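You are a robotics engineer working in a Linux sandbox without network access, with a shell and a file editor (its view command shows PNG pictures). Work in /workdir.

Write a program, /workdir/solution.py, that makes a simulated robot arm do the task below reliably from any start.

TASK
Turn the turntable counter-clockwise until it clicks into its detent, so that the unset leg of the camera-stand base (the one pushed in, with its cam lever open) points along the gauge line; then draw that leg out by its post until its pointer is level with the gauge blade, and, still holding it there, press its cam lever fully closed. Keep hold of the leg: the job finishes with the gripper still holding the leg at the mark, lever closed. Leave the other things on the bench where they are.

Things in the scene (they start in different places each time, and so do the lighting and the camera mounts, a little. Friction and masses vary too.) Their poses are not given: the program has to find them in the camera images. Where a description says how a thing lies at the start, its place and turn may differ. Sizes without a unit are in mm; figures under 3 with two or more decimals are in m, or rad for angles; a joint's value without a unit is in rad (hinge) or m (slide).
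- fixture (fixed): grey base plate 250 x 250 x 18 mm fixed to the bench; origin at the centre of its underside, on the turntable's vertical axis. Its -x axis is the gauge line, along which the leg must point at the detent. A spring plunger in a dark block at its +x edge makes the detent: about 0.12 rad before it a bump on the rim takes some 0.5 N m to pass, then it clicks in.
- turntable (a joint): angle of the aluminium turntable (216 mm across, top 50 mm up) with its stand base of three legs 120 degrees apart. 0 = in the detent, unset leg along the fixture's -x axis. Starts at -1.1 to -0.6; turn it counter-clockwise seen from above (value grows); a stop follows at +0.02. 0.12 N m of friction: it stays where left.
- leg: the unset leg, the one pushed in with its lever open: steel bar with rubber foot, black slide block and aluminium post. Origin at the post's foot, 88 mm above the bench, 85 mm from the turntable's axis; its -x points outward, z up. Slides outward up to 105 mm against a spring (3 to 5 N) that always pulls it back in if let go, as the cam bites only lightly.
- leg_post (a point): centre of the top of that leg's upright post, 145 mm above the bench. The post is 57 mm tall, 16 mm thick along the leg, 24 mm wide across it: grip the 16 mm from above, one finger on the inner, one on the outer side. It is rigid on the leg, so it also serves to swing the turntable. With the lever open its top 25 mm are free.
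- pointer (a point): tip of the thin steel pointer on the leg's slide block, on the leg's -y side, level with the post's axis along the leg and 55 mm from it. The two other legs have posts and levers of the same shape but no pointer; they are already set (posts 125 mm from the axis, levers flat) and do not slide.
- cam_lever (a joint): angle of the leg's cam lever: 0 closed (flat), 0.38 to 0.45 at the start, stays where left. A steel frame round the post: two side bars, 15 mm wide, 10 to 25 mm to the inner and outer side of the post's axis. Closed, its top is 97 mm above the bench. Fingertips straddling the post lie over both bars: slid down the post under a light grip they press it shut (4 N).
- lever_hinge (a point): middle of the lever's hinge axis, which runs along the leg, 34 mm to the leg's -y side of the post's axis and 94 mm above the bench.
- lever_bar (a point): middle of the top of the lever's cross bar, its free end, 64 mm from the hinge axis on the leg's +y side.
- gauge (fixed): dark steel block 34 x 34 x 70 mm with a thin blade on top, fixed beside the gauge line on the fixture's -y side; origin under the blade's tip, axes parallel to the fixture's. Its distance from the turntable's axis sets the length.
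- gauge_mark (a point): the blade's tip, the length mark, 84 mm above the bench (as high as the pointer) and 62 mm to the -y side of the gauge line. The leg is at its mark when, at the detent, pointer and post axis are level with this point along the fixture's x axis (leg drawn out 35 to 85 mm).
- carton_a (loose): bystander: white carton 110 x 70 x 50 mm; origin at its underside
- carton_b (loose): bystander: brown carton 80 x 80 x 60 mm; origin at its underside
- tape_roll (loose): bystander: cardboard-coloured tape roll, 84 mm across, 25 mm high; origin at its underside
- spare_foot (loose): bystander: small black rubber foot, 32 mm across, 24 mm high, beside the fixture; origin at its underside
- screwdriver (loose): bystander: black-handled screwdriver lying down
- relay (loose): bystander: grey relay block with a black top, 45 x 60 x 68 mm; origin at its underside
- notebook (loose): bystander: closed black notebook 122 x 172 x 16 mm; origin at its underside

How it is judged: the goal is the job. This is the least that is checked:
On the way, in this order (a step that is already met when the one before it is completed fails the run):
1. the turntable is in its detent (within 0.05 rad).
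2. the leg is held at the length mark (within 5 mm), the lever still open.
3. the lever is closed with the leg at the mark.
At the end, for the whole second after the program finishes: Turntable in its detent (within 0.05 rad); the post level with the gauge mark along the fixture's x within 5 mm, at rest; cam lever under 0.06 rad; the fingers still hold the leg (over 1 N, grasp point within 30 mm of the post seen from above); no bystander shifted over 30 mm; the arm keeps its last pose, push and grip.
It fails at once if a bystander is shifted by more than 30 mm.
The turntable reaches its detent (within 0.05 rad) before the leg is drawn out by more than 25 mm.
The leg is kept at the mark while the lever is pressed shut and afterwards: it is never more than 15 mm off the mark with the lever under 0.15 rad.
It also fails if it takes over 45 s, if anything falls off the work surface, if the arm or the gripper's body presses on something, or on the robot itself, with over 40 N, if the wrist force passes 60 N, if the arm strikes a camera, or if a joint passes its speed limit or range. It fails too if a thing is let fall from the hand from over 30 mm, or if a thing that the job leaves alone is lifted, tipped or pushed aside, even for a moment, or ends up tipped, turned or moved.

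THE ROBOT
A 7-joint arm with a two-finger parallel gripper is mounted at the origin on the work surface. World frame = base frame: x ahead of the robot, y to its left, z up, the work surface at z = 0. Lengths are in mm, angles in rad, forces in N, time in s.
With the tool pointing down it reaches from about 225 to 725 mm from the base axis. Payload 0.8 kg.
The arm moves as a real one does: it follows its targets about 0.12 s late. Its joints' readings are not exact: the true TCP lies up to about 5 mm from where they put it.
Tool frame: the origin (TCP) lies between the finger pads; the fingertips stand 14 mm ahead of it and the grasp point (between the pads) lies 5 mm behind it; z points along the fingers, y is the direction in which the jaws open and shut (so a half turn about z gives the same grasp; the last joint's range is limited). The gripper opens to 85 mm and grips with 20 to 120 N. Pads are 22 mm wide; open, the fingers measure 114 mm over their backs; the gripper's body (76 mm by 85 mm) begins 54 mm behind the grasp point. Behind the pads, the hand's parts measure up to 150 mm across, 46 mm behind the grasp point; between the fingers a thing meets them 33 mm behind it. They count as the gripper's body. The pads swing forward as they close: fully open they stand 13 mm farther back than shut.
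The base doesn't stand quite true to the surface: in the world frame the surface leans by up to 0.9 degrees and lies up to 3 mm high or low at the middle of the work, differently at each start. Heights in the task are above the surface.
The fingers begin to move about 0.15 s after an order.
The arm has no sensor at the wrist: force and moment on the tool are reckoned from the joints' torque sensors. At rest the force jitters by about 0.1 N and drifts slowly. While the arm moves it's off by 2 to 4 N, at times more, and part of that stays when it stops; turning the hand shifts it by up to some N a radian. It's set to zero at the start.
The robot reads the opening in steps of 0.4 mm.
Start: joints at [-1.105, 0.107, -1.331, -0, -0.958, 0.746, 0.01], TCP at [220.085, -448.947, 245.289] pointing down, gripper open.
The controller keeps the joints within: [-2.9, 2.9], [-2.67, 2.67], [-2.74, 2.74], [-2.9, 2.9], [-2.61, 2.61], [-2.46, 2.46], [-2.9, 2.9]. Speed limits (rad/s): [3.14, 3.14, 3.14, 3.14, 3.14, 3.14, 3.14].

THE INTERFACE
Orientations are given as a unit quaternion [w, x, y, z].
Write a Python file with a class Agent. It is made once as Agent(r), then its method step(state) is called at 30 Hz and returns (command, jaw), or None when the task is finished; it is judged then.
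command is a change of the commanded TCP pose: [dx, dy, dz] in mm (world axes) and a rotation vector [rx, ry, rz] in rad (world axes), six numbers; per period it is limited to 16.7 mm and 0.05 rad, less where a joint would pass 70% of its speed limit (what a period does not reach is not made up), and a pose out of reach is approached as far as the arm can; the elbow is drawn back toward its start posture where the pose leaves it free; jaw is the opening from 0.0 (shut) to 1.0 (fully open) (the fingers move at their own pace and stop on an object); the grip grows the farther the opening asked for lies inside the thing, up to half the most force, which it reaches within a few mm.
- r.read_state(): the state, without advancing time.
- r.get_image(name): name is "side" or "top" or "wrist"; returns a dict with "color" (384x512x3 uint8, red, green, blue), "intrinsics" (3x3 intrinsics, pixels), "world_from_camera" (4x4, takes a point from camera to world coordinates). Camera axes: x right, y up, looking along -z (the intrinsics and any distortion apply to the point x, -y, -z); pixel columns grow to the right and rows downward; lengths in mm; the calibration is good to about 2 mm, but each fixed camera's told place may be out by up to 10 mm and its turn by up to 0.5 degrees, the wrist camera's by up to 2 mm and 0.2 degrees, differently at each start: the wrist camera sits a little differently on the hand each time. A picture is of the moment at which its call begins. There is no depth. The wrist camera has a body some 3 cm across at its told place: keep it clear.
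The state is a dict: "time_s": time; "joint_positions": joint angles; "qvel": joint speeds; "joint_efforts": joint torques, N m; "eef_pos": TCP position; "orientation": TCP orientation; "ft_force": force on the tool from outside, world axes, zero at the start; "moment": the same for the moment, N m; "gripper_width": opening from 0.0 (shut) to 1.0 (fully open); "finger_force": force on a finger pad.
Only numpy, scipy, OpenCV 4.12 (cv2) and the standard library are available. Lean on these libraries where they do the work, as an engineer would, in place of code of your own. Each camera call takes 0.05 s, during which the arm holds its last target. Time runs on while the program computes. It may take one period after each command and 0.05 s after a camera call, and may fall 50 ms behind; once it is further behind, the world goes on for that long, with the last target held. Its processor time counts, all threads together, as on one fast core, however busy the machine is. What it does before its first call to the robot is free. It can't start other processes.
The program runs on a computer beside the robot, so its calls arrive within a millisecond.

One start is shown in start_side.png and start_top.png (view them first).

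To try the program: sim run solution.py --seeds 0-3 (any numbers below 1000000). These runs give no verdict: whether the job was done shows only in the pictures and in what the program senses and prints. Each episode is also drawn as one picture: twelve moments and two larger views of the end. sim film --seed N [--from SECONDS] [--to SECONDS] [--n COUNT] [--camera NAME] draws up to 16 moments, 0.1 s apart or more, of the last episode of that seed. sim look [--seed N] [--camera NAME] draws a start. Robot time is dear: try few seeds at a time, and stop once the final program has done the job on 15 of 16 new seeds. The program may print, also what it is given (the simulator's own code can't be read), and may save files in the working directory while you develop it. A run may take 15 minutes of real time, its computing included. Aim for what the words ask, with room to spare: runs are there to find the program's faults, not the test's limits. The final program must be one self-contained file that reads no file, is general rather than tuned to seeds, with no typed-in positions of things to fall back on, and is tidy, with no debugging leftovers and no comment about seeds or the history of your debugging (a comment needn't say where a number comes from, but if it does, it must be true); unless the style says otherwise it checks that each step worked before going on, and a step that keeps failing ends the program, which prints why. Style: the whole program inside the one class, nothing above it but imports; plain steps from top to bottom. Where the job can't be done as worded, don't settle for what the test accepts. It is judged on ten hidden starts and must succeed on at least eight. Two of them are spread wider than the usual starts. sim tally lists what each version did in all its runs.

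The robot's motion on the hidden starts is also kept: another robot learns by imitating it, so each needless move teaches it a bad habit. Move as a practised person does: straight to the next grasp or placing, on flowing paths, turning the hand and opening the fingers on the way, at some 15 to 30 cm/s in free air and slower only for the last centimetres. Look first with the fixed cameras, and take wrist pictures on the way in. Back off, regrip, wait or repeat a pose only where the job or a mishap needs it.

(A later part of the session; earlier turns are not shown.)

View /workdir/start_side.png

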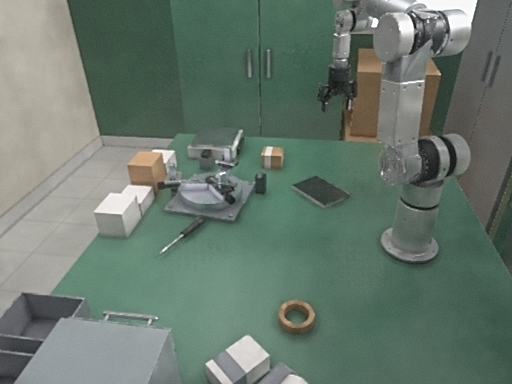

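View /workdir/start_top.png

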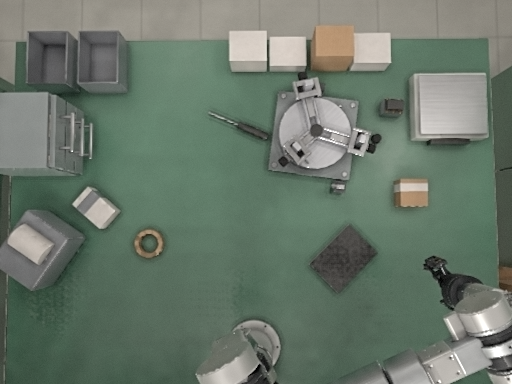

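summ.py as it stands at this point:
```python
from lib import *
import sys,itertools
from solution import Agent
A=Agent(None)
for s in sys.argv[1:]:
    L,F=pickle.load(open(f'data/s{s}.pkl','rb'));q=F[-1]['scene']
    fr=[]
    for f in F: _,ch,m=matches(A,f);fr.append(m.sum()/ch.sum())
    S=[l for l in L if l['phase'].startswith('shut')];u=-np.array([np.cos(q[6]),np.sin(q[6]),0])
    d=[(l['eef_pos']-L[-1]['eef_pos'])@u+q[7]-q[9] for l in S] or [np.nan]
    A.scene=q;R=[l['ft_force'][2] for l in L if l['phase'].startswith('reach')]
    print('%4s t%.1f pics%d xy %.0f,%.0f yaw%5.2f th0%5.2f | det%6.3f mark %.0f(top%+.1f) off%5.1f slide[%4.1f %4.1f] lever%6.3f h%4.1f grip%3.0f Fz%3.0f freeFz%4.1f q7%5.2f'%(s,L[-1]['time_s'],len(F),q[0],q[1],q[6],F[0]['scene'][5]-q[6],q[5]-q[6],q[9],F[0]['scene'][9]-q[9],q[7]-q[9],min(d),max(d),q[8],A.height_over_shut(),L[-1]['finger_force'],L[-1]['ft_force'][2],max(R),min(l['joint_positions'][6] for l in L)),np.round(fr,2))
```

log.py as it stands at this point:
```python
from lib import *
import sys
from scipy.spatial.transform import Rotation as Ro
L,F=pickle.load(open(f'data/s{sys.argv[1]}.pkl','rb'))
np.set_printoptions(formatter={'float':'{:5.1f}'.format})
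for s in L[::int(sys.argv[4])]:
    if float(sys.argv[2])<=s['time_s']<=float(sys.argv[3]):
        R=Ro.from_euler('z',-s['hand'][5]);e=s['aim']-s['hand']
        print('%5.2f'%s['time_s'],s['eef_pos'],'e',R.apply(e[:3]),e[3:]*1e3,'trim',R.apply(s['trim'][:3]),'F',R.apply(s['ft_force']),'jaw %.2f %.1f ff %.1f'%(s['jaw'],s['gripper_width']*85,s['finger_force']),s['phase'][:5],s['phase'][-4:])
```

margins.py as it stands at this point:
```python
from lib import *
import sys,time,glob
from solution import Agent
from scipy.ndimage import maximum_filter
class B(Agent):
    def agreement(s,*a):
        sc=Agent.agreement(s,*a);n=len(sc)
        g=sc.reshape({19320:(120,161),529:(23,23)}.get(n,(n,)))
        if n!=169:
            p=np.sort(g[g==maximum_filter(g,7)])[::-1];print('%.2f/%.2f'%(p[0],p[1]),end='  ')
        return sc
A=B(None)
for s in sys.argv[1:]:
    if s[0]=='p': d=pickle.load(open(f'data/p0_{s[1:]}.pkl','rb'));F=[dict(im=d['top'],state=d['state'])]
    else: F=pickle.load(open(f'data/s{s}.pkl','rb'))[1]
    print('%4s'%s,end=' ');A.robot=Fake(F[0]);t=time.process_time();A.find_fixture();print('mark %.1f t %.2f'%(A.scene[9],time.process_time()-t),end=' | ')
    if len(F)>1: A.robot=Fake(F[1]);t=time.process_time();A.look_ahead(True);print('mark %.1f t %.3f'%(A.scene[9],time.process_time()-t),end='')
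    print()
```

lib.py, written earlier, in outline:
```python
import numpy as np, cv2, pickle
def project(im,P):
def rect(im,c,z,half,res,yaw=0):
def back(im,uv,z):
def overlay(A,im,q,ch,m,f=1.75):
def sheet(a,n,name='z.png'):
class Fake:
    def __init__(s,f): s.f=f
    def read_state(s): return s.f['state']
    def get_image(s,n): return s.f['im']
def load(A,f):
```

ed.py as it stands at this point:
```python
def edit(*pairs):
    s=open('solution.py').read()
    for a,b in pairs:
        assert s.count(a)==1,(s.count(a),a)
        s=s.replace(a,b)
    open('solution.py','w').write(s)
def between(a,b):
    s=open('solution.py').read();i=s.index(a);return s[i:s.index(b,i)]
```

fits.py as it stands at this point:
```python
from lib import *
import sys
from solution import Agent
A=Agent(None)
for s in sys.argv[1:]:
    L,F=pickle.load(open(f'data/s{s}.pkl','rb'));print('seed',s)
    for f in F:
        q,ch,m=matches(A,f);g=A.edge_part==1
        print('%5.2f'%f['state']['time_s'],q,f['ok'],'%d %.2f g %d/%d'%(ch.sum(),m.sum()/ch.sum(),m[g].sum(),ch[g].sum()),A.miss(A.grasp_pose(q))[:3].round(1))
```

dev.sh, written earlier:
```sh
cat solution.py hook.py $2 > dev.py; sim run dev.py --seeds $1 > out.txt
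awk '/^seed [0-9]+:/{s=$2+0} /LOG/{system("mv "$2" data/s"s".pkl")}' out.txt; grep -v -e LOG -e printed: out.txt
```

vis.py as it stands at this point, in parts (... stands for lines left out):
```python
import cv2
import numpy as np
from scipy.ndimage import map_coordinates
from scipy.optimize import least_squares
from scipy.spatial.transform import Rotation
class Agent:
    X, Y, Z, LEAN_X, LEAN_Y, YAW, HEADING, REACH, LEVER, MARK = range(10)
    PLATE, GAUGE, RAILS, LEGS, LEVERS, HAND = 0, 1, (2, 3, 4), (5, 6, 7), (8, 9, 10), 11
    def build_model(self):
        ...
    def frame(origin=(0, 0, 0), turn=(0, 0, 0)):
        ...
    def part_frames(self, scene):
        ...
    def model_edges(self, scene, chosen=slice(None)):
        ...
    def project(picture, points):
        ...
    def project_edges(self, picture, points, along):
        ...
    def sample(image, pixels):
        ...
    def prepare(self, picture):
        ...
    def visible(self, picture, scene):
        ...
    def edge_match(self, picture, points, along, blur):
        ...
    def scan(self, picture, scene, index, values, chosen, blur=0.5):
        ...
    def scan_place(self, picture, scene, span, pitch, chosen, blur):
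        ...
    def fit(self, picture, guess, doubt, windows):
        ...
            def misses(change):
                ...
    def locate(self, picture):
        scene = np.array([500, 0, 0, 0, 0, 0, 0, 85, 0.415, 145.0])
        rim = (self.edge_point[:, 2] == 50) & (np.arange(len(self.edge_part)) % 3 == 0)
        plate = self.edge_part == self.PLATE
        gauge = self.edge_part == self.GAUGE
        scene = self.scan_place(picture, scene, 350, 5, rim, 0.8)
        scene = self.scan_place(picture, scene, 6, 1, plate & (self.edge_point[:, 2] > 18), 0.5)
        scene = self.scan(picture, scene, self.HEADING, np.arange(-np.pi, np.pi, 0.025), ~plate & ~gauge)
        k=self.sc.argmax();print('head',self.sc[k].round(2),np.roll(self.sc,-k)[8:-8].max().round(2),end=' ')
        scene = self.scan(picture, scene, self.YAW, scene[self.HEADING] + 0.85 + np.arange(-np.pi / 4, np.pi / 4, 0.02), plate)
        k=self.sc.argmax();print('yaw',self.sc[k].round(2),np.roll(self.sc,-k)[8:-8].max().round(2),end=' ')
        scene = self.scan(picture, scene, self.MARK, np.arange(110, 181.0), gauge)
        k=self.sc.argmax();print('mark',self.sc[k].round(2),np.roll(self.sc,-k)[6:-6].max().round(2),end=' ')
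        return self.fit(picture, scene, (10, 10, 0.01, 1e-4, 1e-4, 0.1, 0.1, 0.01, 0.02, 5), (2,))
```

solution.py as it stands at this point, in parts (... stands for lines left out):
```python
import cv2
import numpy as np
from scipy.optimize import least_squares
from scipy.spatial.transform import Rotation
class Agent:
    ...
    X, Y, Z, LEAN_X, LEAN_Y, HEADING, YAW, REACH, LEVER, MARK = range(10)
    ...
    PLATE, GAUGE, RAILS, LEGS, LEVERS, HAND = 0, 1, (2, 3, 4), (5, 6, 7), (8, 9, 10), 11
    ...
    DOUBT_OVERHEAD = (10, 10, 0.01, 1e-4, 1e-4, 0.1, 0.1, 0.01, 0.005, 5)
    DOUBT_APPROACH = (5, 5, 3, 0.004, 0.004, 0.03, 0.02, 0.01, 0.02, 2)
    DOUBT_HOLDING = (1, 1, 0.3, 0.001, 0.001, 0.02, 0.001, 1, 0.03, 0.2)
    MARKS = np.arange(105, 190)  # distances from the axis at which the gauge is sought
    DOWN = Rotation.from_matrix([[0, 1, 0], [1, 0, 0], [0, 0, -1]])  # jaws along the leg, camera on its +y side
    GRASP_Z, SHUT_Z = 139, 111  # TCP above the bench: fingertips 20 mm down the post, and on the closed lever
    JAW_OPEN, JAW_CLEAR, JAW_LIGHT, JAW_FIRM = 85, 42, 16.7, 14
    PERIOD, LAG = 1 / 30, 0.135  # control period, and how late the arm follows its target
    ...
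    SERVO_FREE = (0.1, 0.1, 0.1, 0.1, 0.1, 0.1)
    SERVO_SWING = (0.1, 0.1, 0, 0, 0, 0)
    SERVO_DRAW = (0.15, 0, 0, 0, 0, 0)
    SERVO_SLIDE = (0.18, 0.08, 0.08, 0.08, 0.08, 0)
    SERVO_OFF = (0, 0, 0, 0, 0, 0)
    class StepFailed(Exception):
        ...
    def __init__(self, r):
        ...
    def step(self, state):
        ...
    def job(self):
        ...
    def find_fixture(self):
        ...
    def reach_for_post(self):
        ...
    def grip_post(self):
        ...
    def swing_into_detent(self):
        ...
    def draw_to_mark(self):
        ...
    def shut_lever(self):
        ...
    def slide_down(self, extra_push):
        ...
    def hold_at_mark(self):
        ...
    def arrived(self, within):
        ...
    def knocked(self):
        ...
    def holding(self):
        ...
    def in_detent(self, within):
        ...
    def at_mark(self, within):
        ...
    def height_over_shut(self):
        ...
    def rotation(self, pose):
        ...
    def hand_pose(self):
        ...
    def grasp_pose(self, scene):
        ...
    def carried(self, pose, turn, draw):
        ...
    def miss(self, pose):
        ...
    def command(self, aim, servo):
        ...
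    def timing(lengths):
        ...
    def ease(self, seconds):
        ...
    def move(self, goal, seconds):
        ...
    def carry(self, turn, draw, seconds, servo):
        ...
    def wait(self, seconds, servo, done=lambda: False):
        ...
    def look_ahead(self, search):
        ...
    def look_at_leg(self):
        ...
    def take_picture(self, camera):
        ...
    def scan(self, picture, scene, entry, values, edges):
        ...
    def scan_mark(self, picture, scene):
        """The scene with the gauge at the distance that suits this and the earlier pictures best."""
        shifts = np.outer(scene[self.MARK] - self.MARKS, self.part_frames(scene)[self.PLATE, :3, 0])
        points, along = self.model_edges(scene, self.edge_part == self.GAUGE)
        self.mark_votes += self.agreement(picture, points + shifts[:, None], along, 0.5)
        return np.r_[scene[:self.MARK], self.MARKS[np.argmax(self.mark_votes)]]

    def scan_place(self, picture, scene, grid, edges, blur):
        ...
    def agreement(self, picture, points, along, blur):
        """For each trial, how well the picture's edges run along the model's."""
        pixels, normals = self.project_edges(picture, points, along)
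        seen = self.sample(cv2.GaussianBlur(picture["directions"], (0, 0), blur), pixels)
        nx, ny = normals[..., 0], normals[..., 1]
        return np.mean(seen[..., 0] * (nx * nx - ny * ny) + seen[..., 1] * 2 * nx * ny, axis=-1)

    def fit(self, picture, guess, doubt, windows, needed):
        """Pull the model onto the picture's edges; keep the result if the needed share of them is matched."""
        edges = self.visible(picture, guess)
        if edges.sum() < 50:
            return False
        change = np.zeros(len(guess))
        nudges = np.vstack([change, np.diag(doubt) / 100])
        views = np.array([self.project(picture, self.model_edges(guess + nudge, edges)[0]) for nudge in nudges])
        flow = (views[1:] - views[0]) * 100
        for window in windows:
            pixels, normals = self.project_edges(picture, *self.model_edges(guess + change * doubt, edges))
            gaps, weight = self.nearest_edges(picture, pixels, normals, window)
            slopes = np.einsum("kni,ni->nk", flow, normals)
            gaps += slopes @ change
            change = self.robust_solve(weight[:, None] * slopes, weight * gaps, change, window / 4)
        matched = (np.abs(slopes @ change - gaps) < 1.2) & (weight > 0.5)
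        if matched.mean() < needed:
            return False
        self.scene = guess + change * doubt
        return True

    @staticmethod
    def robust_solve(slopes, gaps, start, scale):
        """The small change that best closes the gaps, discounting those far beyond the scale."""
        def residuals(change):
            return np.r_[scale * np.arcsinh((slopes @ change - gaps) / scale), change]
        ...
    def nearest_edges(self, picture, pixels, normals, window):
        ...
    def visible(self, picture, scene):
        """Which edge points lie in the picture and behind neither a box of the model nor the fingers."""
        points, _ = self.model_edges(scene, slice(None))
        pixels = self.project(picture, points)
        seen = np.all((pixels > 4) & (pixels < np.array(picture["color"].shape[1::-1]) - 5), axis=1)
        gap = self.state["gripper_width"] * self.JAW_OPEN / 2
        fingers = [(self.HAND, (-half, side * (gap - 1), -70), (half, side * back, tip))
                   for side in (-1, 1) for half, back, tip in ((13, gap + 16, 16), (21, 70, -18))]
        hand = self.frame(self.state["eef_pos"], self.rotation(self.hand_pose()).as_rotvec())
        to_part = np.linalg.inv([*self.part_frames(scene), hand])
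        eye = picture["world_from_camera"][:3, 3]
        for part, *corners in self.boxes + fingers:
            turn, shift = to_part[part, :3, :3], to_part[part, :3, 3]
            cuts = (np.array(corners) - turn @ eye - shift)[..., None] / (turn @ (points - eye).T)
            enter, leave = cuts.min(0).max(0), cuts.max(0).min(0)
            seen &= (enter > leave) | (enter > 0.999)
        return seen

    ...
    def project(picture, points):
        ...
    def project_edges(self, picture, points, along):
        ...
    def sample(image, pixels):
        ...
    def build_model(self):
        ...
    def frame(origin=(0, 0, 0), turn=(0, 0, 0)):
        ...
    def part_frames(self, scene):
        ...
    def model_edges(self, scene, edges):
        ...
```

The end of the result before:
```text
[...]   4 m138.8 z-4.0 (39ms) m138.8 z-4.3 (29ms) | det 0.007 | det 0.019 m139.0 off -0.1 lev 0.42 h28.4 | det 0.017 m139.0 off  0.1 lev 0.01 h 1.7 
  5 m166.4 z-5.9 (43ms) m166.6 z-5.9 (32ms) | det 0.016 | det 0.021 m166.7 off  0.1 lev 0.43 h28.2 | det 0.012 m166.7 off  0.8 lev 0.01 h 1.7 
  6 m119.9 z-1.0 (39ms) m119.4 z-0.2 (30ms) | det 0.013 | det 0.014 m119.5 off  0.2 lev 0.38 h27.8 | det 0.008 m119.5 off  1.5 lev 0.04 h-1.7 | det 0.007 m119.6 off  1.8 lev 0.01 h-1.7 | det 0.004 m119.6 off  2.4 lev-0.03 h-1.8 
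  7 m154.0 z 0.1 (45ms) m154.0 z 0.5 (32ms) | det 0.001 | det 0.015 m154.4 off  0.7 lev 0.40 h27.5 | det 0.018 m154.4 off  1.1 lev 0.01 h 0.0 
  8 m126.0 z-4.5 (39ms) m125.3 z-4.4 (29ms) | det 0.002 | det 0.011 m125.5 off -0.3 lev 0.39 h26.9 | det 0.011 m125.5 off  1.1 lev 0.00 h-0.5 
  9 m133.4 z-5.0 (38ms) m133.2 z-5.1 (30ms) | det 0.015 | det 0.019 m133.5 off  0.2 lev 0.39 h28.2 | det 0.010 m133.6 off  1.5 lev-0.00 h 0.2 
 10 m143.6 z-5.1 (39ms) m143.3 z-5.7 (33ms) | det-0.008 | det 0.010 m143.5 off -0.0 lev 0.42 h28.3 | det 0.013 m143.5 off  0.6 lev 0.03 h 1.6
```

```bash
cd /workdir; for off in "(25,0)" "(0,-32)"; do cat > fault.py <<E

Hooked=Agent
class Agent(Hooked):
    n=0
    def look_ahead(s,search):
        ok=Hooked.look_ahead(s,search); s.n+=1
        if s.n==2: s.scene[:3]+=Rotation.from_euler('z',s.scene[5]).apply((*$off,0))
        return ok
E
bash dev.sh 11 fault.py | grep -v drawn; python3 summ.py 11; done; python3 log.py 11 2.8 7 6 | cut -c1-50,90-
```

```bash
cd /workdir; sed -n 1,300p solution.py; awk 'length>120' solution.py
```

```text
seed 11: ran (9.1 s, 0.25 s of it while the program computed)
  peaks (forces smoothed over 0.04 s; joint_speed as a share of its limit): {'wrist_N': 14.55, 'joint_speed': 0.36}
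1 run
  11 t7.8 pics8 xy 591,-89 yaw-0.37 th0-0.63 | det 0.012 mark 161(top+1.8) off  0.2 slide[-1.3  0.8] lever 0.026 h 0.6 grip 59 Fz  6 freeFz 2.7 q7-1.31 [0.78 0.05 0.08 0.48 0.52 0.69 0.54 0.65]
seed 11: ran (3.9 s, 0.25 s of it while the program computed)
  peaks (forces smoothed over 0.04 s; joint_speed as a share of its limit): {'wrist_N': 3.92, 'joint_speed': 0.2}
    Stopped: the fixture was not found in the wrist pictures.
1 run
  11 t2.5 pics5 xy 553,-107 yaw-0.37 th0-0.63 | det-0.629 mark 162(top+0.0) off-77.4 slide[ nan  nan] lever 0.415 h98.1 grip  0 Fz  2 freeFz 2.5 q7-0.58 [0.78 0.05 0.08 0.06 0.05]
```

```text
import cv2
import numpy as np
from scipy.optimize import least_squares
from scipy.spatial.transform import Rotation


class Agent:
    """Swings the stand's unset leg into the detent, draws it out to the gauge and shuts its lever.

    Things are found by fitting an edge model of the fixture to the camera pictures.
    Units are mm, rad, N and s. A hand pose is (x, y, z, lean about x, lean about y, heading).
    """

    # Entries of a scene vector. YAW and HEADING are the directions of the fixture's and the unset
    # leg's +x axes; REACH and MARK are the post's and the blade's distances from the turntable's axis.
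    X, Y, Z, LEAN_X, LEAN_Y, HEADING, YAW, REACH, LEVER, MARK = range(10)
    # Rigid parts of the model; the unset leg is the first of each three.
    PLATE, GAUGE, RAILS, LEGS, LEVERS, HAND = 0, 1, (2, 3, 4), (5, 6, 7), (8, 9, 10), 11
    # How far each scene entry may be expected to be off before a fit.
    DOUBT_OVERHEAD = (10, 10, 0.01, 1e-4, 1e-4, 0.1, 0.1, 0.01, 0.005, 5)
    DOUBT_APPROACH = (5, 5, 3, 0.004, 0.004, 0.03, 0.02, 0.01, 0.02, 2)
    DOUBT_HOLDING = (1, 1, 0.3, 0.001, 0.001, 0.02, 0.001, 1, 0.03, 0.2)
    MARKS = np.arange(105, 190)  # distances from the axis at which the gauge is sought

    DOWN = Rotation.from_matrix([[0, 1, 0], [1, 0, 0], [0, 0, -1]])  # jaws along the leg, camera on its +y side
    GRASP_Z, SHUT_Z = 139, 111  # TCP above the bench: fingertips 20 mm down the post, and on the closed lever
    JAW_OPEN, JAW_CLEAR, JAW_LIGHT, JAW_FIRM = 85, 42, 16.7, 14
    PERIOD, LAG = 1 / 30, 0.135  # control period, and how late the arm follows its target
    # Share of the pose error made up per period: along the leg, across it, up, and the three turns.
    # Directions in which the post holds the hand are left to give.
    SERVO_FREE = (0.1, 0.1, 0.1, 0.1, 0.1, 0.1)
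    SERVO_SWING = (0.1, 0.1, 0, 0, 0, 0)
    SERVO_DRAW = (0.15, 0, 0, 0, 0, 0)
    SERVO_SLIDE = (0.18, 0.08, 0.08, 0.08, 0.08, 0)
    SERVO_OFF = (0, 0, 0, 0, 0, 0)

    class StepFailed(Exception):
        """A step did not work, even when tried again."""

    def __init__(self, r):
        cv2.setNumThreads(1)
        self.build_model()
        self.robot = r
        self.jaw = self.JAW_OPEN
        self.script = self.job()

    def step(self, state):
        self.state = state
        try:
            return next(self.script, None)
        except self.StepFailed as why:
            print(f"Stopped: {why}.")
            return None

    # ---- The job. Each step yields one command per period.

    def job(self):
        self.find_fixture()
        yield from self.reach_for_post()
        yield from self.grip_post()
        yield from self.swing_into_detent()
        yield from self.draw_to_mark()
        yield from self.shut_lever()
        yield from self.hold_at_mark()

    def find_fixture(self):
        """Search the top picture: the rim anywhere ahead of the arm, then the legs, the plate and the gauge."""
        plate, gauge = self.edge_part == self.PLATE, self.edge_part == self.GAUGE
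        circles = plate & (self.edge_point[:, 2] > 18)
        for _ in range(3):
            picture = self.take_picture("top")
            self.mark_votes = np.zeros(len(self.MARKS))
            scene = np.zeros(10)
            scene[[self.REACH, self.LEVER]] = 85, 0.415
            scene = self.scan_place(picture, scene, np.mgrid[250:850:5, -400:401:5], circles, 0.8)
            scene = self.scan_place(picture, scene, np.mgrid[-6:7, -6:7], circles, 0.5)
            scene = self.scan(picture, scene, self.HEADING, np.arange(-np.pi, np.pi, 0.025), ~plate & ~gauge)
            # The square plate looks alike every quarter turn; the detent lies 0.6 to 1.1 rad ahead of the leg.
            quarter_turn = scene[self.HEADING] + 0.85 + np.arange(-np.pi / 4, np.pi / 4, 0.02)
            scene = self.scan(picture, scene, self.YAW, quarter_turn, plate)
            scene = self.scan_mark(picture, scene)
            if self.fit(picture, scene, self.DOUBT_OVERHEAD, windows=(2,), needed=0.6):
                return
        raise self.StepFailed("the fixture was not found in the top picture")

    def reach_for_post(self):
        """Sweep over the fixture and down round the post, correcting the aim from wrist pictures on the way."""
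        start, goal = self.hand_pose(), self.grasp_pose(self.scene)
        self.aim, self.sent, self.trim = start, start, np.zeros(6)
        self.past_aims = [(self.state["time_s"], *start)]
        u = np.linspace(0, 1, 400)
        over, down = 1 - (1 - u) ** 3, u ** 3
        span = np.hypot(*(goal - start)[:2])
        paced_span = max(span, 230 * abs(goal[5] - start[5]))  # a long turn of the hand slows a short way
        times = self.timing(np.hypot(np.diff(over) * paced_span, np.diff(down) * (goal[2] - start[2])))
        picture_times = list(np.interp(1 - np.array([110, 15]) / span, over, times))
        clock, located = 0, False
        while clock < times[-1] and not self.knocked():
            clock += self.PERIOD
            picture_due = picture_times and clock > picture_times[0]
            skip = 0.025 if picture_due else 0  # half of the camera's pause is made up before it, half after
            clock += skip
            goal = goal + 0.2 * (self.grasp_pose(self.scene) - goal)
            share = np.full(6, np.interp(clock, times, over))
            share[2] = np.interp(clock, times, down)
            yield self.command(start + share * (goal - start), self.SERVO_FREE)
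            clock += skip
            if picture_due:
                picture_times.pop(0)
                located |= any(self.look_ahead(search=not located) for _ in range(2))
            if not picture_times:
                if not located:
                    raise self.StepFailed("the fixture was not found in the wrist pictures")
                self.jaw = self.JAW_CLEAR

    def grip_post(self):
        """Close on the post's top; after a miss, rise, look again and come back down."""
        for attempt in range(3):
            if attempt:
                self.jaw = self.JAW_CLEAR
                yield from self.wait(0.4, self.SERVO_OFF)
                yield from self.move(self.aim + (0, 0, 70, 0, 0, 0), 0.6)
                if not self.look_ahead(search=True):
                    raise self.StepFailed("the post was missed and not found again")
                yield from self.move(self.grasp_pose(self.scene), 0.8)
            yield from self.wait(0.6, self.SERVO_FREE, lambda: self.arrived(4) or self.knocked())
            if self.knocked():
                continue
            self.jaw = self.JAW_FIRM
            yield from self.wait(0.2, self.SERVO_FREE)
            yield from self.wait(0.8, self.SERVO_OFF, self.holding)
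            if self.holding() and self.arrived(7):
                return
        raise self.StepFailed("the fingers did not close on the post")

    def swing_into_detent(self):
        """Carry the post round the axis, held 2 mm out so that the leg does not jam on its inner stop."""
        for _ in range(3):
            turn = self.scene[self.YAW] - self.scene[self.HEADING]
            yield from self.carry(turn, 87 - self.scene[self.REACH], 0.5 + 0.7 * abs(turn), self.SERVO_SWING)
            yield from self.wait(0.4, self.SERVO_SWING, lambda: abs(self.miss(self.aim)[1]) < 0.8)
            self.look_at_leg()
            if self.in_detent(0.025):
                return
        raise self.StepFailed("the turntable did not reach its detent")

    def draw_to_mark(self):
        """Draw the leg out along the gauge line until the wrist picture shows it level with the blade."""
        for _ in range(4):
            draw = self.scene[self.MARK] - self.scene[self.REACH]
            yield from self.carry(0, draw, 0.35 + abs(draw) / 150, self.SERVO_DRAW)
            yield from self.wait(0.15, self.SERVO_DRAW)
            self.look_at_leg()
            if self.at_mark(2):
                return
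        raise self.StepFailed("the leg did not come to the mark")

    def shut_lever(self):
        """Loosen the grip, press the lever flat with the fingertips and grip firmly again.

        The leg's spring keeps the post against the inner pad; pinched any harder, the post jams the slide.
        """
        for attempt in range(3):
            self.aim = self.carried(self.aim, 0, self.scene[self.MARK] - self.scene[self.REACH])
            self.jaw = self.JAW_LIGHT + 0.5 * attempt
            bottomed = yield from self.slide_down(extra_push=6 + 3 * attempt)
            self.jaw = self.JAW_FIRM
            self.aim[2] = self.hand_pose()[2] + 2  # ease the push off while the grip firms
            yield from self.wait(0.35, self.SERVO_DRAW)
            yield from self.wait(0.8, self.SERVO_DRAW, self.holding)
            self.scene[self.LEVER] = max(0, np.arctan(self.height_over_shut() / 45))
            self.look_at_leg()
            if bottomed and self.scene[self.LEVER] < 0.1:  # the hard stop is the fine check, the picture the coarse one
                return
        raise self.StepFailed("the cam lever did not close")

    def slide_down(self, extra_push):
        """Slide down the post; True once the fingertips stand still under the extra push, at the shut height."""
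        speed, heights, pushes = 0, [], []
        while self.height_over_shut() > -6 and len(heights) < 5 / self.PERIOD:
            heights.append(self.height_over_shut())
            pushes.append(self.state["ft_force"][2])
            stalled_since = np.argmax(np.array(heights) < heights[-1] + 0.4)
            if heights[-1] < 5 and pushes[-1] - pushes[stalled_since] > extra_push:
                return True
            if pushes[-1] > 28:
                break
            speed = min(speed + 120 * self.PERIOD, np.interp(heights[-1], (4, 12), (8, 28)))
            down = self.rotation(self.aim).apply((0, 0, speed * self.PERIOD))
            yield self.command(self.aim + (*down, 0, 0, 0), self.SERVO_SLIDE)
        return False

    def hold_at_mark(self):
        """Make sure that the pressing has moved neither the leg nor the turntable; the grip stays on."""
        if not self.at_mark(2.5):
            yield from self.draw_to_mark()
        if not self.in_detent(0.04):
            raise self.StepFailed("the turntable has left its detent")

    # ---- Checks

    def arrived(self, within):
        return np.linalg.norm(self.miss(self.aim)[:3]) < within

    def knocked(self):
        return self.state["ft_force"][2] > 12

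    def holding(self):
        return self.state["finger_force"] > 25 and self.state["gripper_width"] * self.JAW_OPEN < 18

    def in_detent(self, within):
        return abs(self.scene[self.HEADING] - self.scene[self.YAW]) < within

    def at_mark(self, within):
        return abs(self.scene[self.REACH] - self.scene[self.MARK]) < within

    def height_over_shut(self):
        return self.hand_pose()[2] - self.grasp_pose(self.scene)[2] + self.GRASP_Z - self.SHUT_Z

    # ---- Moving

    def rotation(self, pose):
        return Rotation.from_euler("XYZ", pose[3:]) * self.DOWN

    def hand_pose(self):
        turn = Rotation.from_quat(self.state["orientation"], scalar_first=True) * self.DOWN.inv()
        return np.r_[self.state["eef_pos"], turn.as_euler("XYZ")]

    def grasp_pose(self, scene):
        point = self.part_frames(scene)[self.LEGS[0]] @ (0, 0, self.GRASP_Z, 1)
        return np.r_[point[:3], scene[[self.LEAN_X, self.LEAN_Y, self.HEADING]]]

    def carried(self, pose, turn, draw):
        """Where a hand that holds the post at the given pose goes as the leg is turned and drawn out."""
        moved = self.scene.copy()
        moved[[self.HEADING, self.REACH]] += turn, draw
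        return pose + self.grasp_pose(moved) - self.grasp_pose(self.scene)

    def miss(self, pose):
        """From the hand to a pose: along the jaws, across them, up, and the three turns."""
        miss = pose - self.hand_pose()
        return np.r_[Rotation.from_euler("z", -pose[5]).apply(miss[:3]), miss[3:]]

    def command(self, aim, servo):
        """Head for a pose. The arm gives under load, so what it misses is summed up and added to its target."""
        times, *aims = np.transpose(self.past_aims[-12:])
        due = np.array([np.interp(self.state["time_s"] - self.LAG, times, entry) for entry in aims])
        fix = self.miss(due) * servo
        self.trim += np.r_[Rotation.from_euler("z", due[5]).apply(fix[:3]), fix[3:]]
        if np.linalg.norm(self.trim[:3]) > 40:
            raise self.StepFailed("the hand is blocked")
        self.aim = aim
        self.past_aims.append((self.robot.read_state()["time_s"], *aim))
        change = aim + self.trim - self.sent
        change /= max(1, np.linalg.norm(change[:3]) / 16.5, np.linalg.norm(change[3:]) / 0.049)
        turn = self.rotation(self.sent + change) * self.rotation(self.sent).inv()
        self.sent = self.sent + change
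        return np.r_[change[:3], turn.as_rotvec()], self.jaw / self.JAW_OPEN

    @staticmethod
    def timing(lengths):
        """Times at the ends of a path's pieces: a brisk start, 270 mm/s, a gentle stop."""
        gone = np.cumsum(lengths) - lengths / 2
        speed = np.sqrt(2 * np.minimum(700 * gone, 300 * (lengths.sum() - gone))).clip(max=270)
        return np.r_[0, np.cumsum(lengths / speed)]

    def ease(self, seconds):
        u = np.linspace(0, 1, round(seconds / self.PERIOD) + 1)[1:]
        return u * u * (3 - 2 * u)

    def move(self, goal, seconds):
        start = self.aim
        for share in self.ease(seconds):
            yield self.command(start + share * (goal - start), self.SERVO_FREE)

    def carry(self, turn, draw, seconds, servo):
        start = self.aim
        for share in self.ease(seconds):
            yield self.command(self.carried(start, share * turn, share * draw), servo)
        self.scene[[self.HEADING, self.REACH]] += turn, draw

    def wait(self, seconds, servo, done=lambda: False):
        for _ in range(round(seconds / self.PERIOD)):
            if done():
                return
            yield self.command(self.aim, servo)

    # ---- Looking

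    def look_ahead(self, search):
        """Update the scene from a wrist picture; a search first takes out the top camera's error."""
        picture, scene = self.take_picture("wrist"), self.scene
        if search:
            scene = self.scan_place(picture, scene, np.mgrid[-33:34:3, -33:34:3], self.visible(picture, scene), 1.5)
        if not self.fit(picture, scene, self.DOUBT_APPROACH, windows=(6, 3), needed=0.45):
            return False
        return self.fit(picture, self.scan_mark(picture, self.scene), self.DOUBT_APPROACH, windows=(2, 2), needed=0.5)

    def look_at_leg(self):
        """Update the scene while the post is held; further moves count from where the hand then is."""
```

```bash
cd /workdir; python3 margins.py 11; cat > t6.py <<'E'
from lib import *
from solution import Agent
A=Agent(None);L,F=pickle.load(open('data/s11.pkl','rb'));o=[]
for f in F[1:3]:
    print(f['guess']);o.append(cv2.resize(f['im']['color'][...,::-1],None,fx=1.5,fy=1.5))
    A.fit(load(A,f),f['guess'],A.DOUBT_APPROACH,(6,3),0);q,ch,m=matches(A,f,A.scene);print(q,ch.sum(),m.sum());o.append(overlay(A,f['im'],q,ch,m,1.5))
sheet(o,2)
E
python3 t6.py
```

View /workdir/z.png

```text
  11 0.62/0.18  0.31/0.14  0.65/0.41  0.32/0.30  mark 162.4 t 0.28 | 0.25/0.07  mark 162.4 t 0.025
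[592.448 -86.377  -0.     -0.      0.     -1.003  -0.374  85.      0.415 162.369]
[591.09  -85.977  -0.847   0.     -0.002  -1.002  -0.366  85.      0.443 160.537] 438 162
[592.448 -86.377  -0.     -0.      0.     -1.003  -0.374  85.      0.415 162.369]
[591.009 -86.181  -2.073  -0.     -0.003  -1.     -0.367  85.      0.444 160.378] 477 202
```

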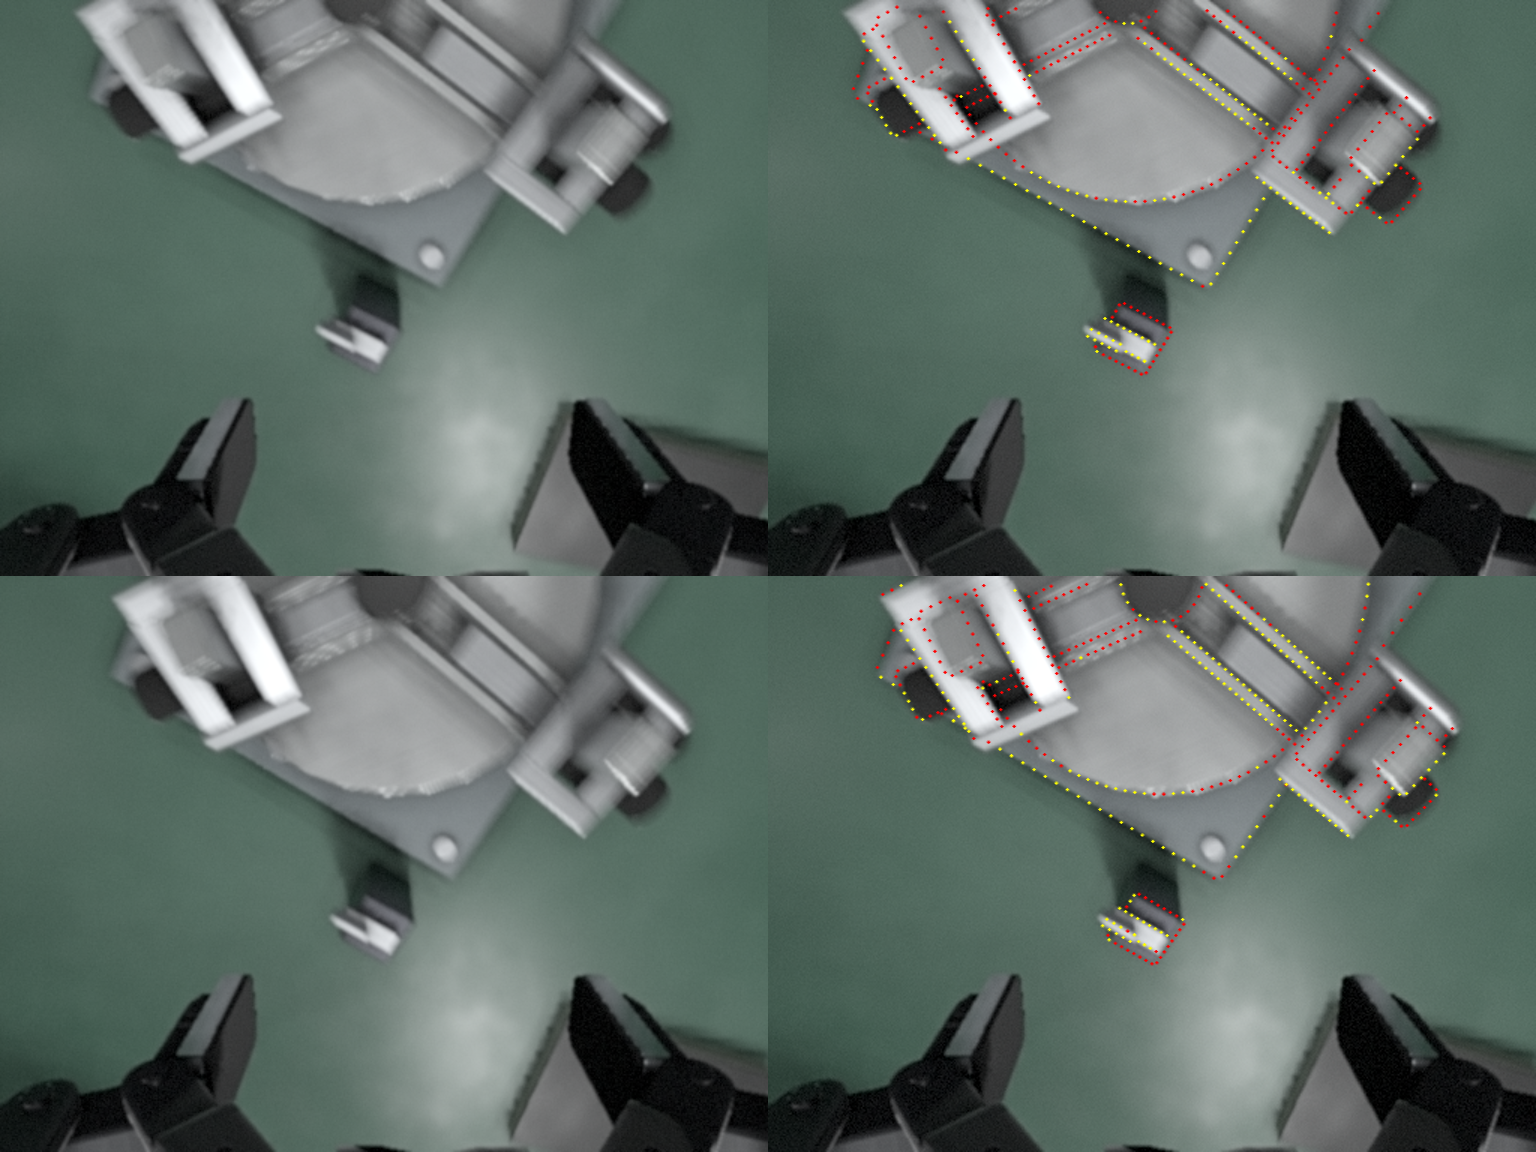

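```bash
cd /workdir; cat > t7.py <<'E'
from lib import *
from solution import Agent
from collections import defaultdict
A=Agent(None);R=defaultdict(list);rng=np.random.default_rng(0)
def sc(p,f):
    q,ch,m=matches(A,f,A.scene);P,T=A.model_edges(q,ch);return m.sum()/ch.sum(),A.agreement(p,P[None],T,.5)[0]
for s in range(12):
    L,F=pickle.load(open(f'data/s{s}.pkl','rb'));F=list({f['state']['time_s']:f for f in F}.values())
    for i,f in enumerate(F[:3] if s==11 else F):
        k='top' if i==0 else 'app' if i<3 else 'hold';p=load(A,f)
        a={'top':(A.DOUBT_OVERHEAD,(2,)),'app':(A.DOUBT_APPROACH,(6,3)),'hold':(A.DOUBT_HOLDING,(7,3,2))}[k]
        A.fit(p,f['guess'],*a,0);R[k,'right'].append(sc(p,f));q=A.scene.copy()
        for _ in range(5):
            g=q.copy();t=rng.uniform(0,7);g[:2]+=rng.uniform(9,25)*np.array([np.cos(t),np.sin(t)])
            if A.fit(p,g,*a,0) and np.linalg.norm((A.scene-q)[:2])>6: R[k,'wrong'].append(sc(p,f))
for k in R: print(k,len(R[k]),np.percentile(R[k],[0,5,50,95,100],axis=0).T.round(2).tolist())
E
python3 t7.py
```

```text
('top', 'right') 12 [[0.78, 0.79, 0.81, 0.85, 0.86], [0.46, 0.46, 0.49, 0.52, 0.52]]
('top', 'wrong') 60 [[0.28, 0.28, 0.35, 0.44, 0.48], [0.02, 0.05, 0.1, 0.18, 0.23]]
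('app', 'right') 24 [[0.37, 0.46, 0.76, 0.81, 0.81], [0.37, 0.41, 0.58, 0.63, 0.63]]
('app', 'wrong') 120 [[0.08, 0.12, 0.17, 0.3, 0.34], [0.02, 0.04, 0.09, 0.21, 0.34]]
('hold', 'right') 35 [[0.53, 0.56, 0.65, 0.72, 0.79], [0.48, 0.49, 0.55, 0.62, 0.65]]
('hold', 'wrong') 175 [[0.04, 0.06, 0.14, 0.31, 0.6], [-0.03, 0.01, 0.09, 0.24, 0.43]]
```

```bash
cd /workdir; cat > e4.py <<'E'
from ed import *
edit(('windows=(2,), needed=0.6','windows=(2,)'),(', needed=0.45',''),(', needed=0.5',''),(', needed=0.4',''),('windows, needed)','windows)'),
('keep the result if the needed share of them is matched.','keep the result, and say so, if it suits the picture.'),
(between('        matched = (np.abs','    @staticmethod\n    def robust'),'''        scene = guess + change * doubt
        points, along = self.model_edges(scene, edges)
        if self.agreement(picture, points[None], along, 0.5)[0] < 0.3:
            return False
        self.scene = scene
        return True

'''),
('''        yield from self.reach_for_post()
        yield from self.grip_post()
''','''        aimed = yield from self.reach_for_post()
        yield from self.grip_post(aimed)
'''),
('''        """Sweep over the fixture and down round the post, correcting the aim from wrist pictures on the way."""''',
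'''        """Sweep over the fixture and down round the post, correcting the aim from wrist pictures on the way.

        Stops above the post and returns False if none of the pictures could be used.
        """'''),
('[110, 15]','[110, 30, 2.5]'),
('clock, located = 0','clock, aimed = 0'),
(between('                located |= any','            yield from self.wait(0.6, self.SERVO_FREE'),'''                aimed |= self.look_ahead(search=not aimed)
                if len(picture_times) == 1:  # the fingers no longer need to leave the gauge in view
                    self.jaw = self.JAW_CLEAR
                if not picture_times and not aimed:
                    break
        return aimed

    def grip_post(self, aimed):
        """Close on the post's top; when unsure or after a miss, look from above at rest and come down anew."""
        for attempt in range(3):
            if attempt or not aimed:
                self.jaw = self.JAW_CLEAR
                yield from self.wait(0.4, self.SERVO_OFF, lambda: self.opening() > self.JAW_CLEAR - 5)
                yield from self.move(self.grasp_pose(self.scene) + (0, 0, 70, 0, 0, 0), 0.6)
                yield from self.wait(0.2, self.SERVO_FREE)
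                if not self.look_ahead(search=True):
                    raise self.StepFailed("the post was not found in the wrist pictures")
                yield from self.move(self.grasp_pose(self.scene) + (0, 0, 40, 0, 0, 0), 0.5)
                yield from self.move(self.grasp_pose(self.scene), 0.6)
'''),
('''        return self.state["finger_force"] > 25 and self.state["gripper_width"] * self.JAW_OPEN < 18
''','''        return self.state["finger_force"] > 25 and 10 < self.opening() < 18

    def opening(self):
        return self.state["gripper_width"] * self.JAW_OPEN
'''),
('gap = self.state["gripper_width"] * self.JAW_OPEN / 2','gap = self.opening() / 2'),
('''        points, along = self.model_edges(scene, self.edge_part == self.GAUGE)
        self.mark_votes += self.agreement(''','''        gauge = self.edge_part == self.GAUGE
        points, along = self.model_edges(scene, gauge)
        in_view = self.visible(picture, scene)[gauge].mean()
        self.mark_votes += in_view * self.agreement('''),
('np.mgrid[-33:34:3, -33:34:3]','np.mgrid[-39:40:3, -39:40:3]'),
)
E
python3 e4.py; sed -i "s/'^reach//" summ.py; for off in "(25,0)" "(0,-32)"; do cat > fault.py <<E

Hooked=Agent
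class Agent(Hooked):
    n=0
    def look_ahead(s,search):
        s.n+=1
        if s.n==3: return False
        ok=Hooked.look_ahead(s,search)
        if s.n==2: s.scene[:3]+=Rotation.from_euler('z',s.scene[5]).apply((*$off,0))
        return ok
E
bash dev.sh 11 fault.py | grep -v drawn; python3 summ.py 11; done
cat > fault.py <<E

Hooked=Agent
class Agent(Hooked):
    n=0
    def look_ahead(s,search):
        s.n+=1
        return s.n>3 and Hooked.look_ahead(s,search)
E
bash dev.sh 11 fault.py | grep -v drawn; python3 summ.py 11; bash dev.sh 11 | grep -v drawn;  python3 summ.py 11; python3 fits.py 11; python3 log.py 11 1.9 3.7 1 | cut -c1-50,130-
```

```text
seed 11: ran (10.67 s, 0.25 s of it while the program computed)
  peaks (forces smoothed over 0.04 s; joint_speed as a share of its limit): {'wrist_N': 23.7, 'joint_speed': 0.36}
1 run
  11 t9.3 pics10 xy 591,-89 yaw-0.37 th0-0.63 | det 0.012 mark 162(top+0.2) off  0.6 slide[-1.8  0.8] lever 0.016 h 1.3 grip 59 Fz  6 freeFz 2.7 q7-1.32 [0.78 0.37 0.45 0.45 0.46 0.76 0.78 0.66 0.64 0.68]
seed 11: ran (12.2 s, 0.25 s of it while the program computed)
  peaks (forces smoothed over 0.04 s; joint_speed as a share of its limit): {'wrist_N': 15.1, 'joint_speed': 0.36}
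1 run
  11 t10.8 pics10 xy 591,-90 yaw-0.37 th0-0.63 | det 0.014 mark 162(top+0.5) off  0.3 slide[-1.7  0.8] lever 0.019 h 0.9 grip 59 Fz  7 freeFz 2.8 q7-1.32 [0.78 0.37 0.45 0.45 0.46 0.79 0.79 0.71 0.63 0.68]
seed 11: ran (10.37 s, 0.25 s of it while the program computed)
  peaks (forces smoothed over 0.04 s; joint_speed as a share of its limit): {'wrist_N': 16.42, 'joint_speed': 0.37}
1 run
  11 t9.0 pics6 xy 591,-90 yaw-0.37 th0-0.63 | det 0.012 mark 162(top+0.4) off  0.7 slide[-1.6  1.1] lever 0.016 h 1.2 grip 59 Fz  6 freeFz 2.7 q7-1.32 [0.78 0.75 0.78 0.7  0.65 0.64]
seed 11: ran (8.77 s, 0.25 s of it while the program computed)
  peaks (forces smoothed over 0.04 s; joint_speed as a share of its limit): {'wrist_N': 15.35, 'joint_speed': 0.36}
1 run
  11 t7.4 pics10 xy 591,-90 yaw-0.37 th0-0.64 | det 0.014 mark 162(top+0.4) off  0.0 slide[-1.7  0.1] lever 0.008 h 1.8 grip 60 Fz 10 freeFz 2.6 q7-1.31 [0.78 0.37 0.45 0.45 0.46 0.59 0.6  0.59 0.58 0.72]
seed 11
 0.00 [580.448 -89.377  -0.     -0.      0.     -1.003  -0.374  85.      0.415 162.369] True 858 0.78 g 32/57 [-189.3  496.2 -100.4]
 2.03 [591.09  -85.977  -0.847   0.     -0.002  -1.002  -0.366  85.      0.443 160.537] True 438 0.37 g 24/51 [-44.4 135.8 -95.9]
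 2.03 [590.502 -86.193  -2.435  -0.001  -0.006  -0.994  -0.36   85.      0.45  160.92 ] True 453 0.45 g 22/51 [-44.  134.5 -97.8]
 2.35 [591.671 -87.23   -5.194  -0.003  -0.005  -0.99   -0.365  85.      0.444 160.998] True 589 0.45 g 25/50 [-14.4  50.  -88.7]
 2.35 [591.77  -87.1    -5.652  -0.003  -0.005  -0.988  -0.363  85.      0.442 161.474] True 589 0.46 g 27/50 [-14.4  50.  -89.2]
 2.60 [591.516 -88.913  -7.373  -0.01   -0.004  -0.99   -0.365  84.999   0.402 161.617] True 496 0.59 g 16/34 [  0.1   4.4 -60.8]
 2.60 [591.539 -88.926  -7.593  -0.01   -0.004  -0.99   -0.365  84.998   0.402 161.674] True 496 0.60 g 16/34 [  0.2   4.4 -61. ]
 4.48 [591.68  -90.296  -6.413  -0.009  -0.003  -0.371  -0.364  85.927   0.353 161.674] True 267 0.59 g 0/0 [ 0.5 -1.5  1.5]
 5.53 [591.16  -89.972  -6.292  -0.009  -0.003  -0.353  -0.365 162.078   0.287 161.952] True 230 0.58 g 13/30 [ 0.3 -2.3  1.4]
 7.42 [591.202 -90.077  -6.193  -0.009  -0.003  -0.351  -0.366 162.004   0.008 161.996] True 127 0.72 g 1/4 [ 0.6 -3.2 26.2]
 1.90 [432.8 -153.9 235.8] e [-28.3  23.2  -1.4] [1 ff 0.0 reach post
 1.93 [438.3 -146.7 235.4] e [-27.7  23.9  -1.7] [1 ff 0.0 reach post
 1.97 [443.7 -139.5 235.0] e [-26.9  24.6  -2.0] [1 ff 0.0 reach post
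 2.00 [449.1 -132.2 234.5] e [-31.1  29.8  -3.0] [1 ff 0.0 reach post
 2.03 [454.5 -124.9 234.0] e [-35.2  36.8  -4.3] [1 ff 0.0 reach post
 2.12 [469.7 -105.4 232.2] e [-22.6  28.3  -3.9] [1 ff 0.0 reach post
 2.15 [474.0 -98.9 231.1] e [-22.2  31.1  -4.4] [  ff 0.0 reach post
 2.18 [476.9 -94.0 230.5] e [-23.0  35.3  -5.7] [  ff 0.0 reach post
 2.22 [483.6 -88.0 229.8] e [-23.2  35.4  -7.2] [  ff 0.0 reach post
 2.25 [491.9 -79.4 228.6] e [-21.1  32.6  -8.5] [  ff 0.0 reach post
 2.28 [499.1 -70.1 226.8] e [-18.0  30.2  -9.7] [  ff 0.0 reach post
 2.32 [505.0 -62.1 224.6] e [-17.9  32.7 -13.8] [  ff 0.0 reach post
 2.35 [510.5 -55.2 222.1] e [-17.2  33.9 -19.8] [  ff 0.0 reach post
 2.43 [524.9 -37.9 214.2] e [ -7.7  18.0 -17.5] [  ff 0.0 reach post
 2.47 [527.5 -32.1 210.3] e [ -4.6  16.0 -19.5] [  ff 0.0 reach post
 2.50 [529.3 -28.7 206.7] e [ -2.8  15.0 -21.8] [  ff 0.0 reach post
 2.53 [533.6 -25.7 202.6] e [ -2.6  11.2 -23.4] [  ff 0.0 reach post
 2.57 [538.0 -22.2 197.4] e [ -2.3   7.2 -27.6] [  ff 0.0 reach post
 2.60 [540.6 -18.8 191.6] e [ -0.6   3.9 -30.5] [  ff 0.0 reach post
 2.68 [544.5 -15.4 176.4] e [  0.3  -1.0 -20.0] [  ff 0.0 reach post
 2.72 [544.3 -15.5 171.1] e [  0.4  -0.7 -18.9] [  ff 0.0 reach post
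 2.75 [544.6 -15.9 166.5] e [ -0.1  -0.6 -18.3] [  ff 0.0 reach post
 2.78 [545.9 -16.3 162.4] e [ -1.0  -1.4 -17.6] [  ff 0.0 reach post
 2.82 [547.1 -16.4 158.1] e [ -1.7  -2.4 -16.4] [  ff 0.0 reach post
 2.85 [547.4 -16.4 153.6] e [ -1.8  -2.6 -14.6] [  ff 0.0 reach post
 2.88 [546.9 -16.5 149.1] e [ -1.5  -2.1 -12.4] [  ff 0.0 reach post
 2.92 [546.2 -16.6 144.9] e [ -1.2  -1.4 -10.2] [  ff 0.0 reach post
 2.95 [545.8 -16.7 141.4] e [ -1.1  -1.0  -8.2] [  ff 0.0 reach post
 2.98 [545.7 -16.8 138.5] e [ -1.0  -0.9  -6.5] [  ff 0.0 reach post
 3.02 [545.7 -16.8 136.3] e [ -1.1  -0.9  -5.0] [  ff 0.0 reach post
 3.05 [545.8 -16.8 134.5] e [ -1.1  -1.0  -3.8] [  ff 0.0 reach post
 3.08 [545.9 -16.7 133.2] e [ -1.1  -1.1  -2.4] [  ff 0.0 grip_ wait
 3.12 [545.9 -16.7 132.1] e [ -1.1  -1.2  -1.4] [  ff 0.0 grip_ wait
 3.15 [545.9 -16.6 131.4] e [ -1.0  -1.2  -0.7] [  ff 0.0 grip_ wait
 3.18 [545.8 -16.6 131.0] e [ -0.9  -1.1  -0.2] [  ff 0.0 grip_ wait
 3.22 [545.7 -16.5 130.8] e [ -0.8  -1.1  -0.1] [  ff 0.0 grip_ wait
 3.25 [545.7 -16.5 130.8] e [ -0.8  -1.1  -0.1] [  ff 0.0 grip_ wait
 3.28 [545.8 -16.4 130.8] e [ -0.8  -1.2  -0.1] [  ff 0.0 grip_ wait
 3.32 [545.8 -16.4 130.7] e [ -0.8  -1.2   0.0] [  ff 0.0 grip_ wait
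 3.35 [545.6 -16.4 130.6] e [ -0.6  -1.1   0.2] [  ff 0.0 grip_ wait
 3.38 [545.5 -16.4 130.4] e [ -0.5  -0.9   0.3] [  ff 0.0 grip_ wait
 3.42 [545.2 -16.1 130.3] e [ -0.1  -0.9   0.4] [  ff 3.7 grip_ wait
 3.45 [545.0 -15.8 130.5] e [  0.2  -1.1   0.3] [  ff 48.9 swing arry
 3.48 [545.0 -15.8 130.5] e [  0.1  -1.7   0.3] [  ff 49.9 swing arry
 3.52 [545.0 -15.9 130.5] e [  0.1  -2.6   0.3] [  ff 49.9 swing arry
 3.55 [545.0 -15.9 130.5] e [  0.1  -3.8   0.3] [  ff 49.9 swing arry
 3.58 [544.9 -15.9 130.5] e [  0.1  -5.2   0.3] [  ff 50.1 swing arry
 3.62 [544.5 -16.2 130.5] e [  0.1  -6.5   0.3] [  ff 50.1 swing arry
 3.65 [543.6 -16.8 130.5] e [  0.1  -7.5   0.3] [  ff 50.2 swing arry
 3.68 [542.6 -17.4 130.5] e [  0.1  -8.5   0.3] [  ff 50.2 swing arry
```

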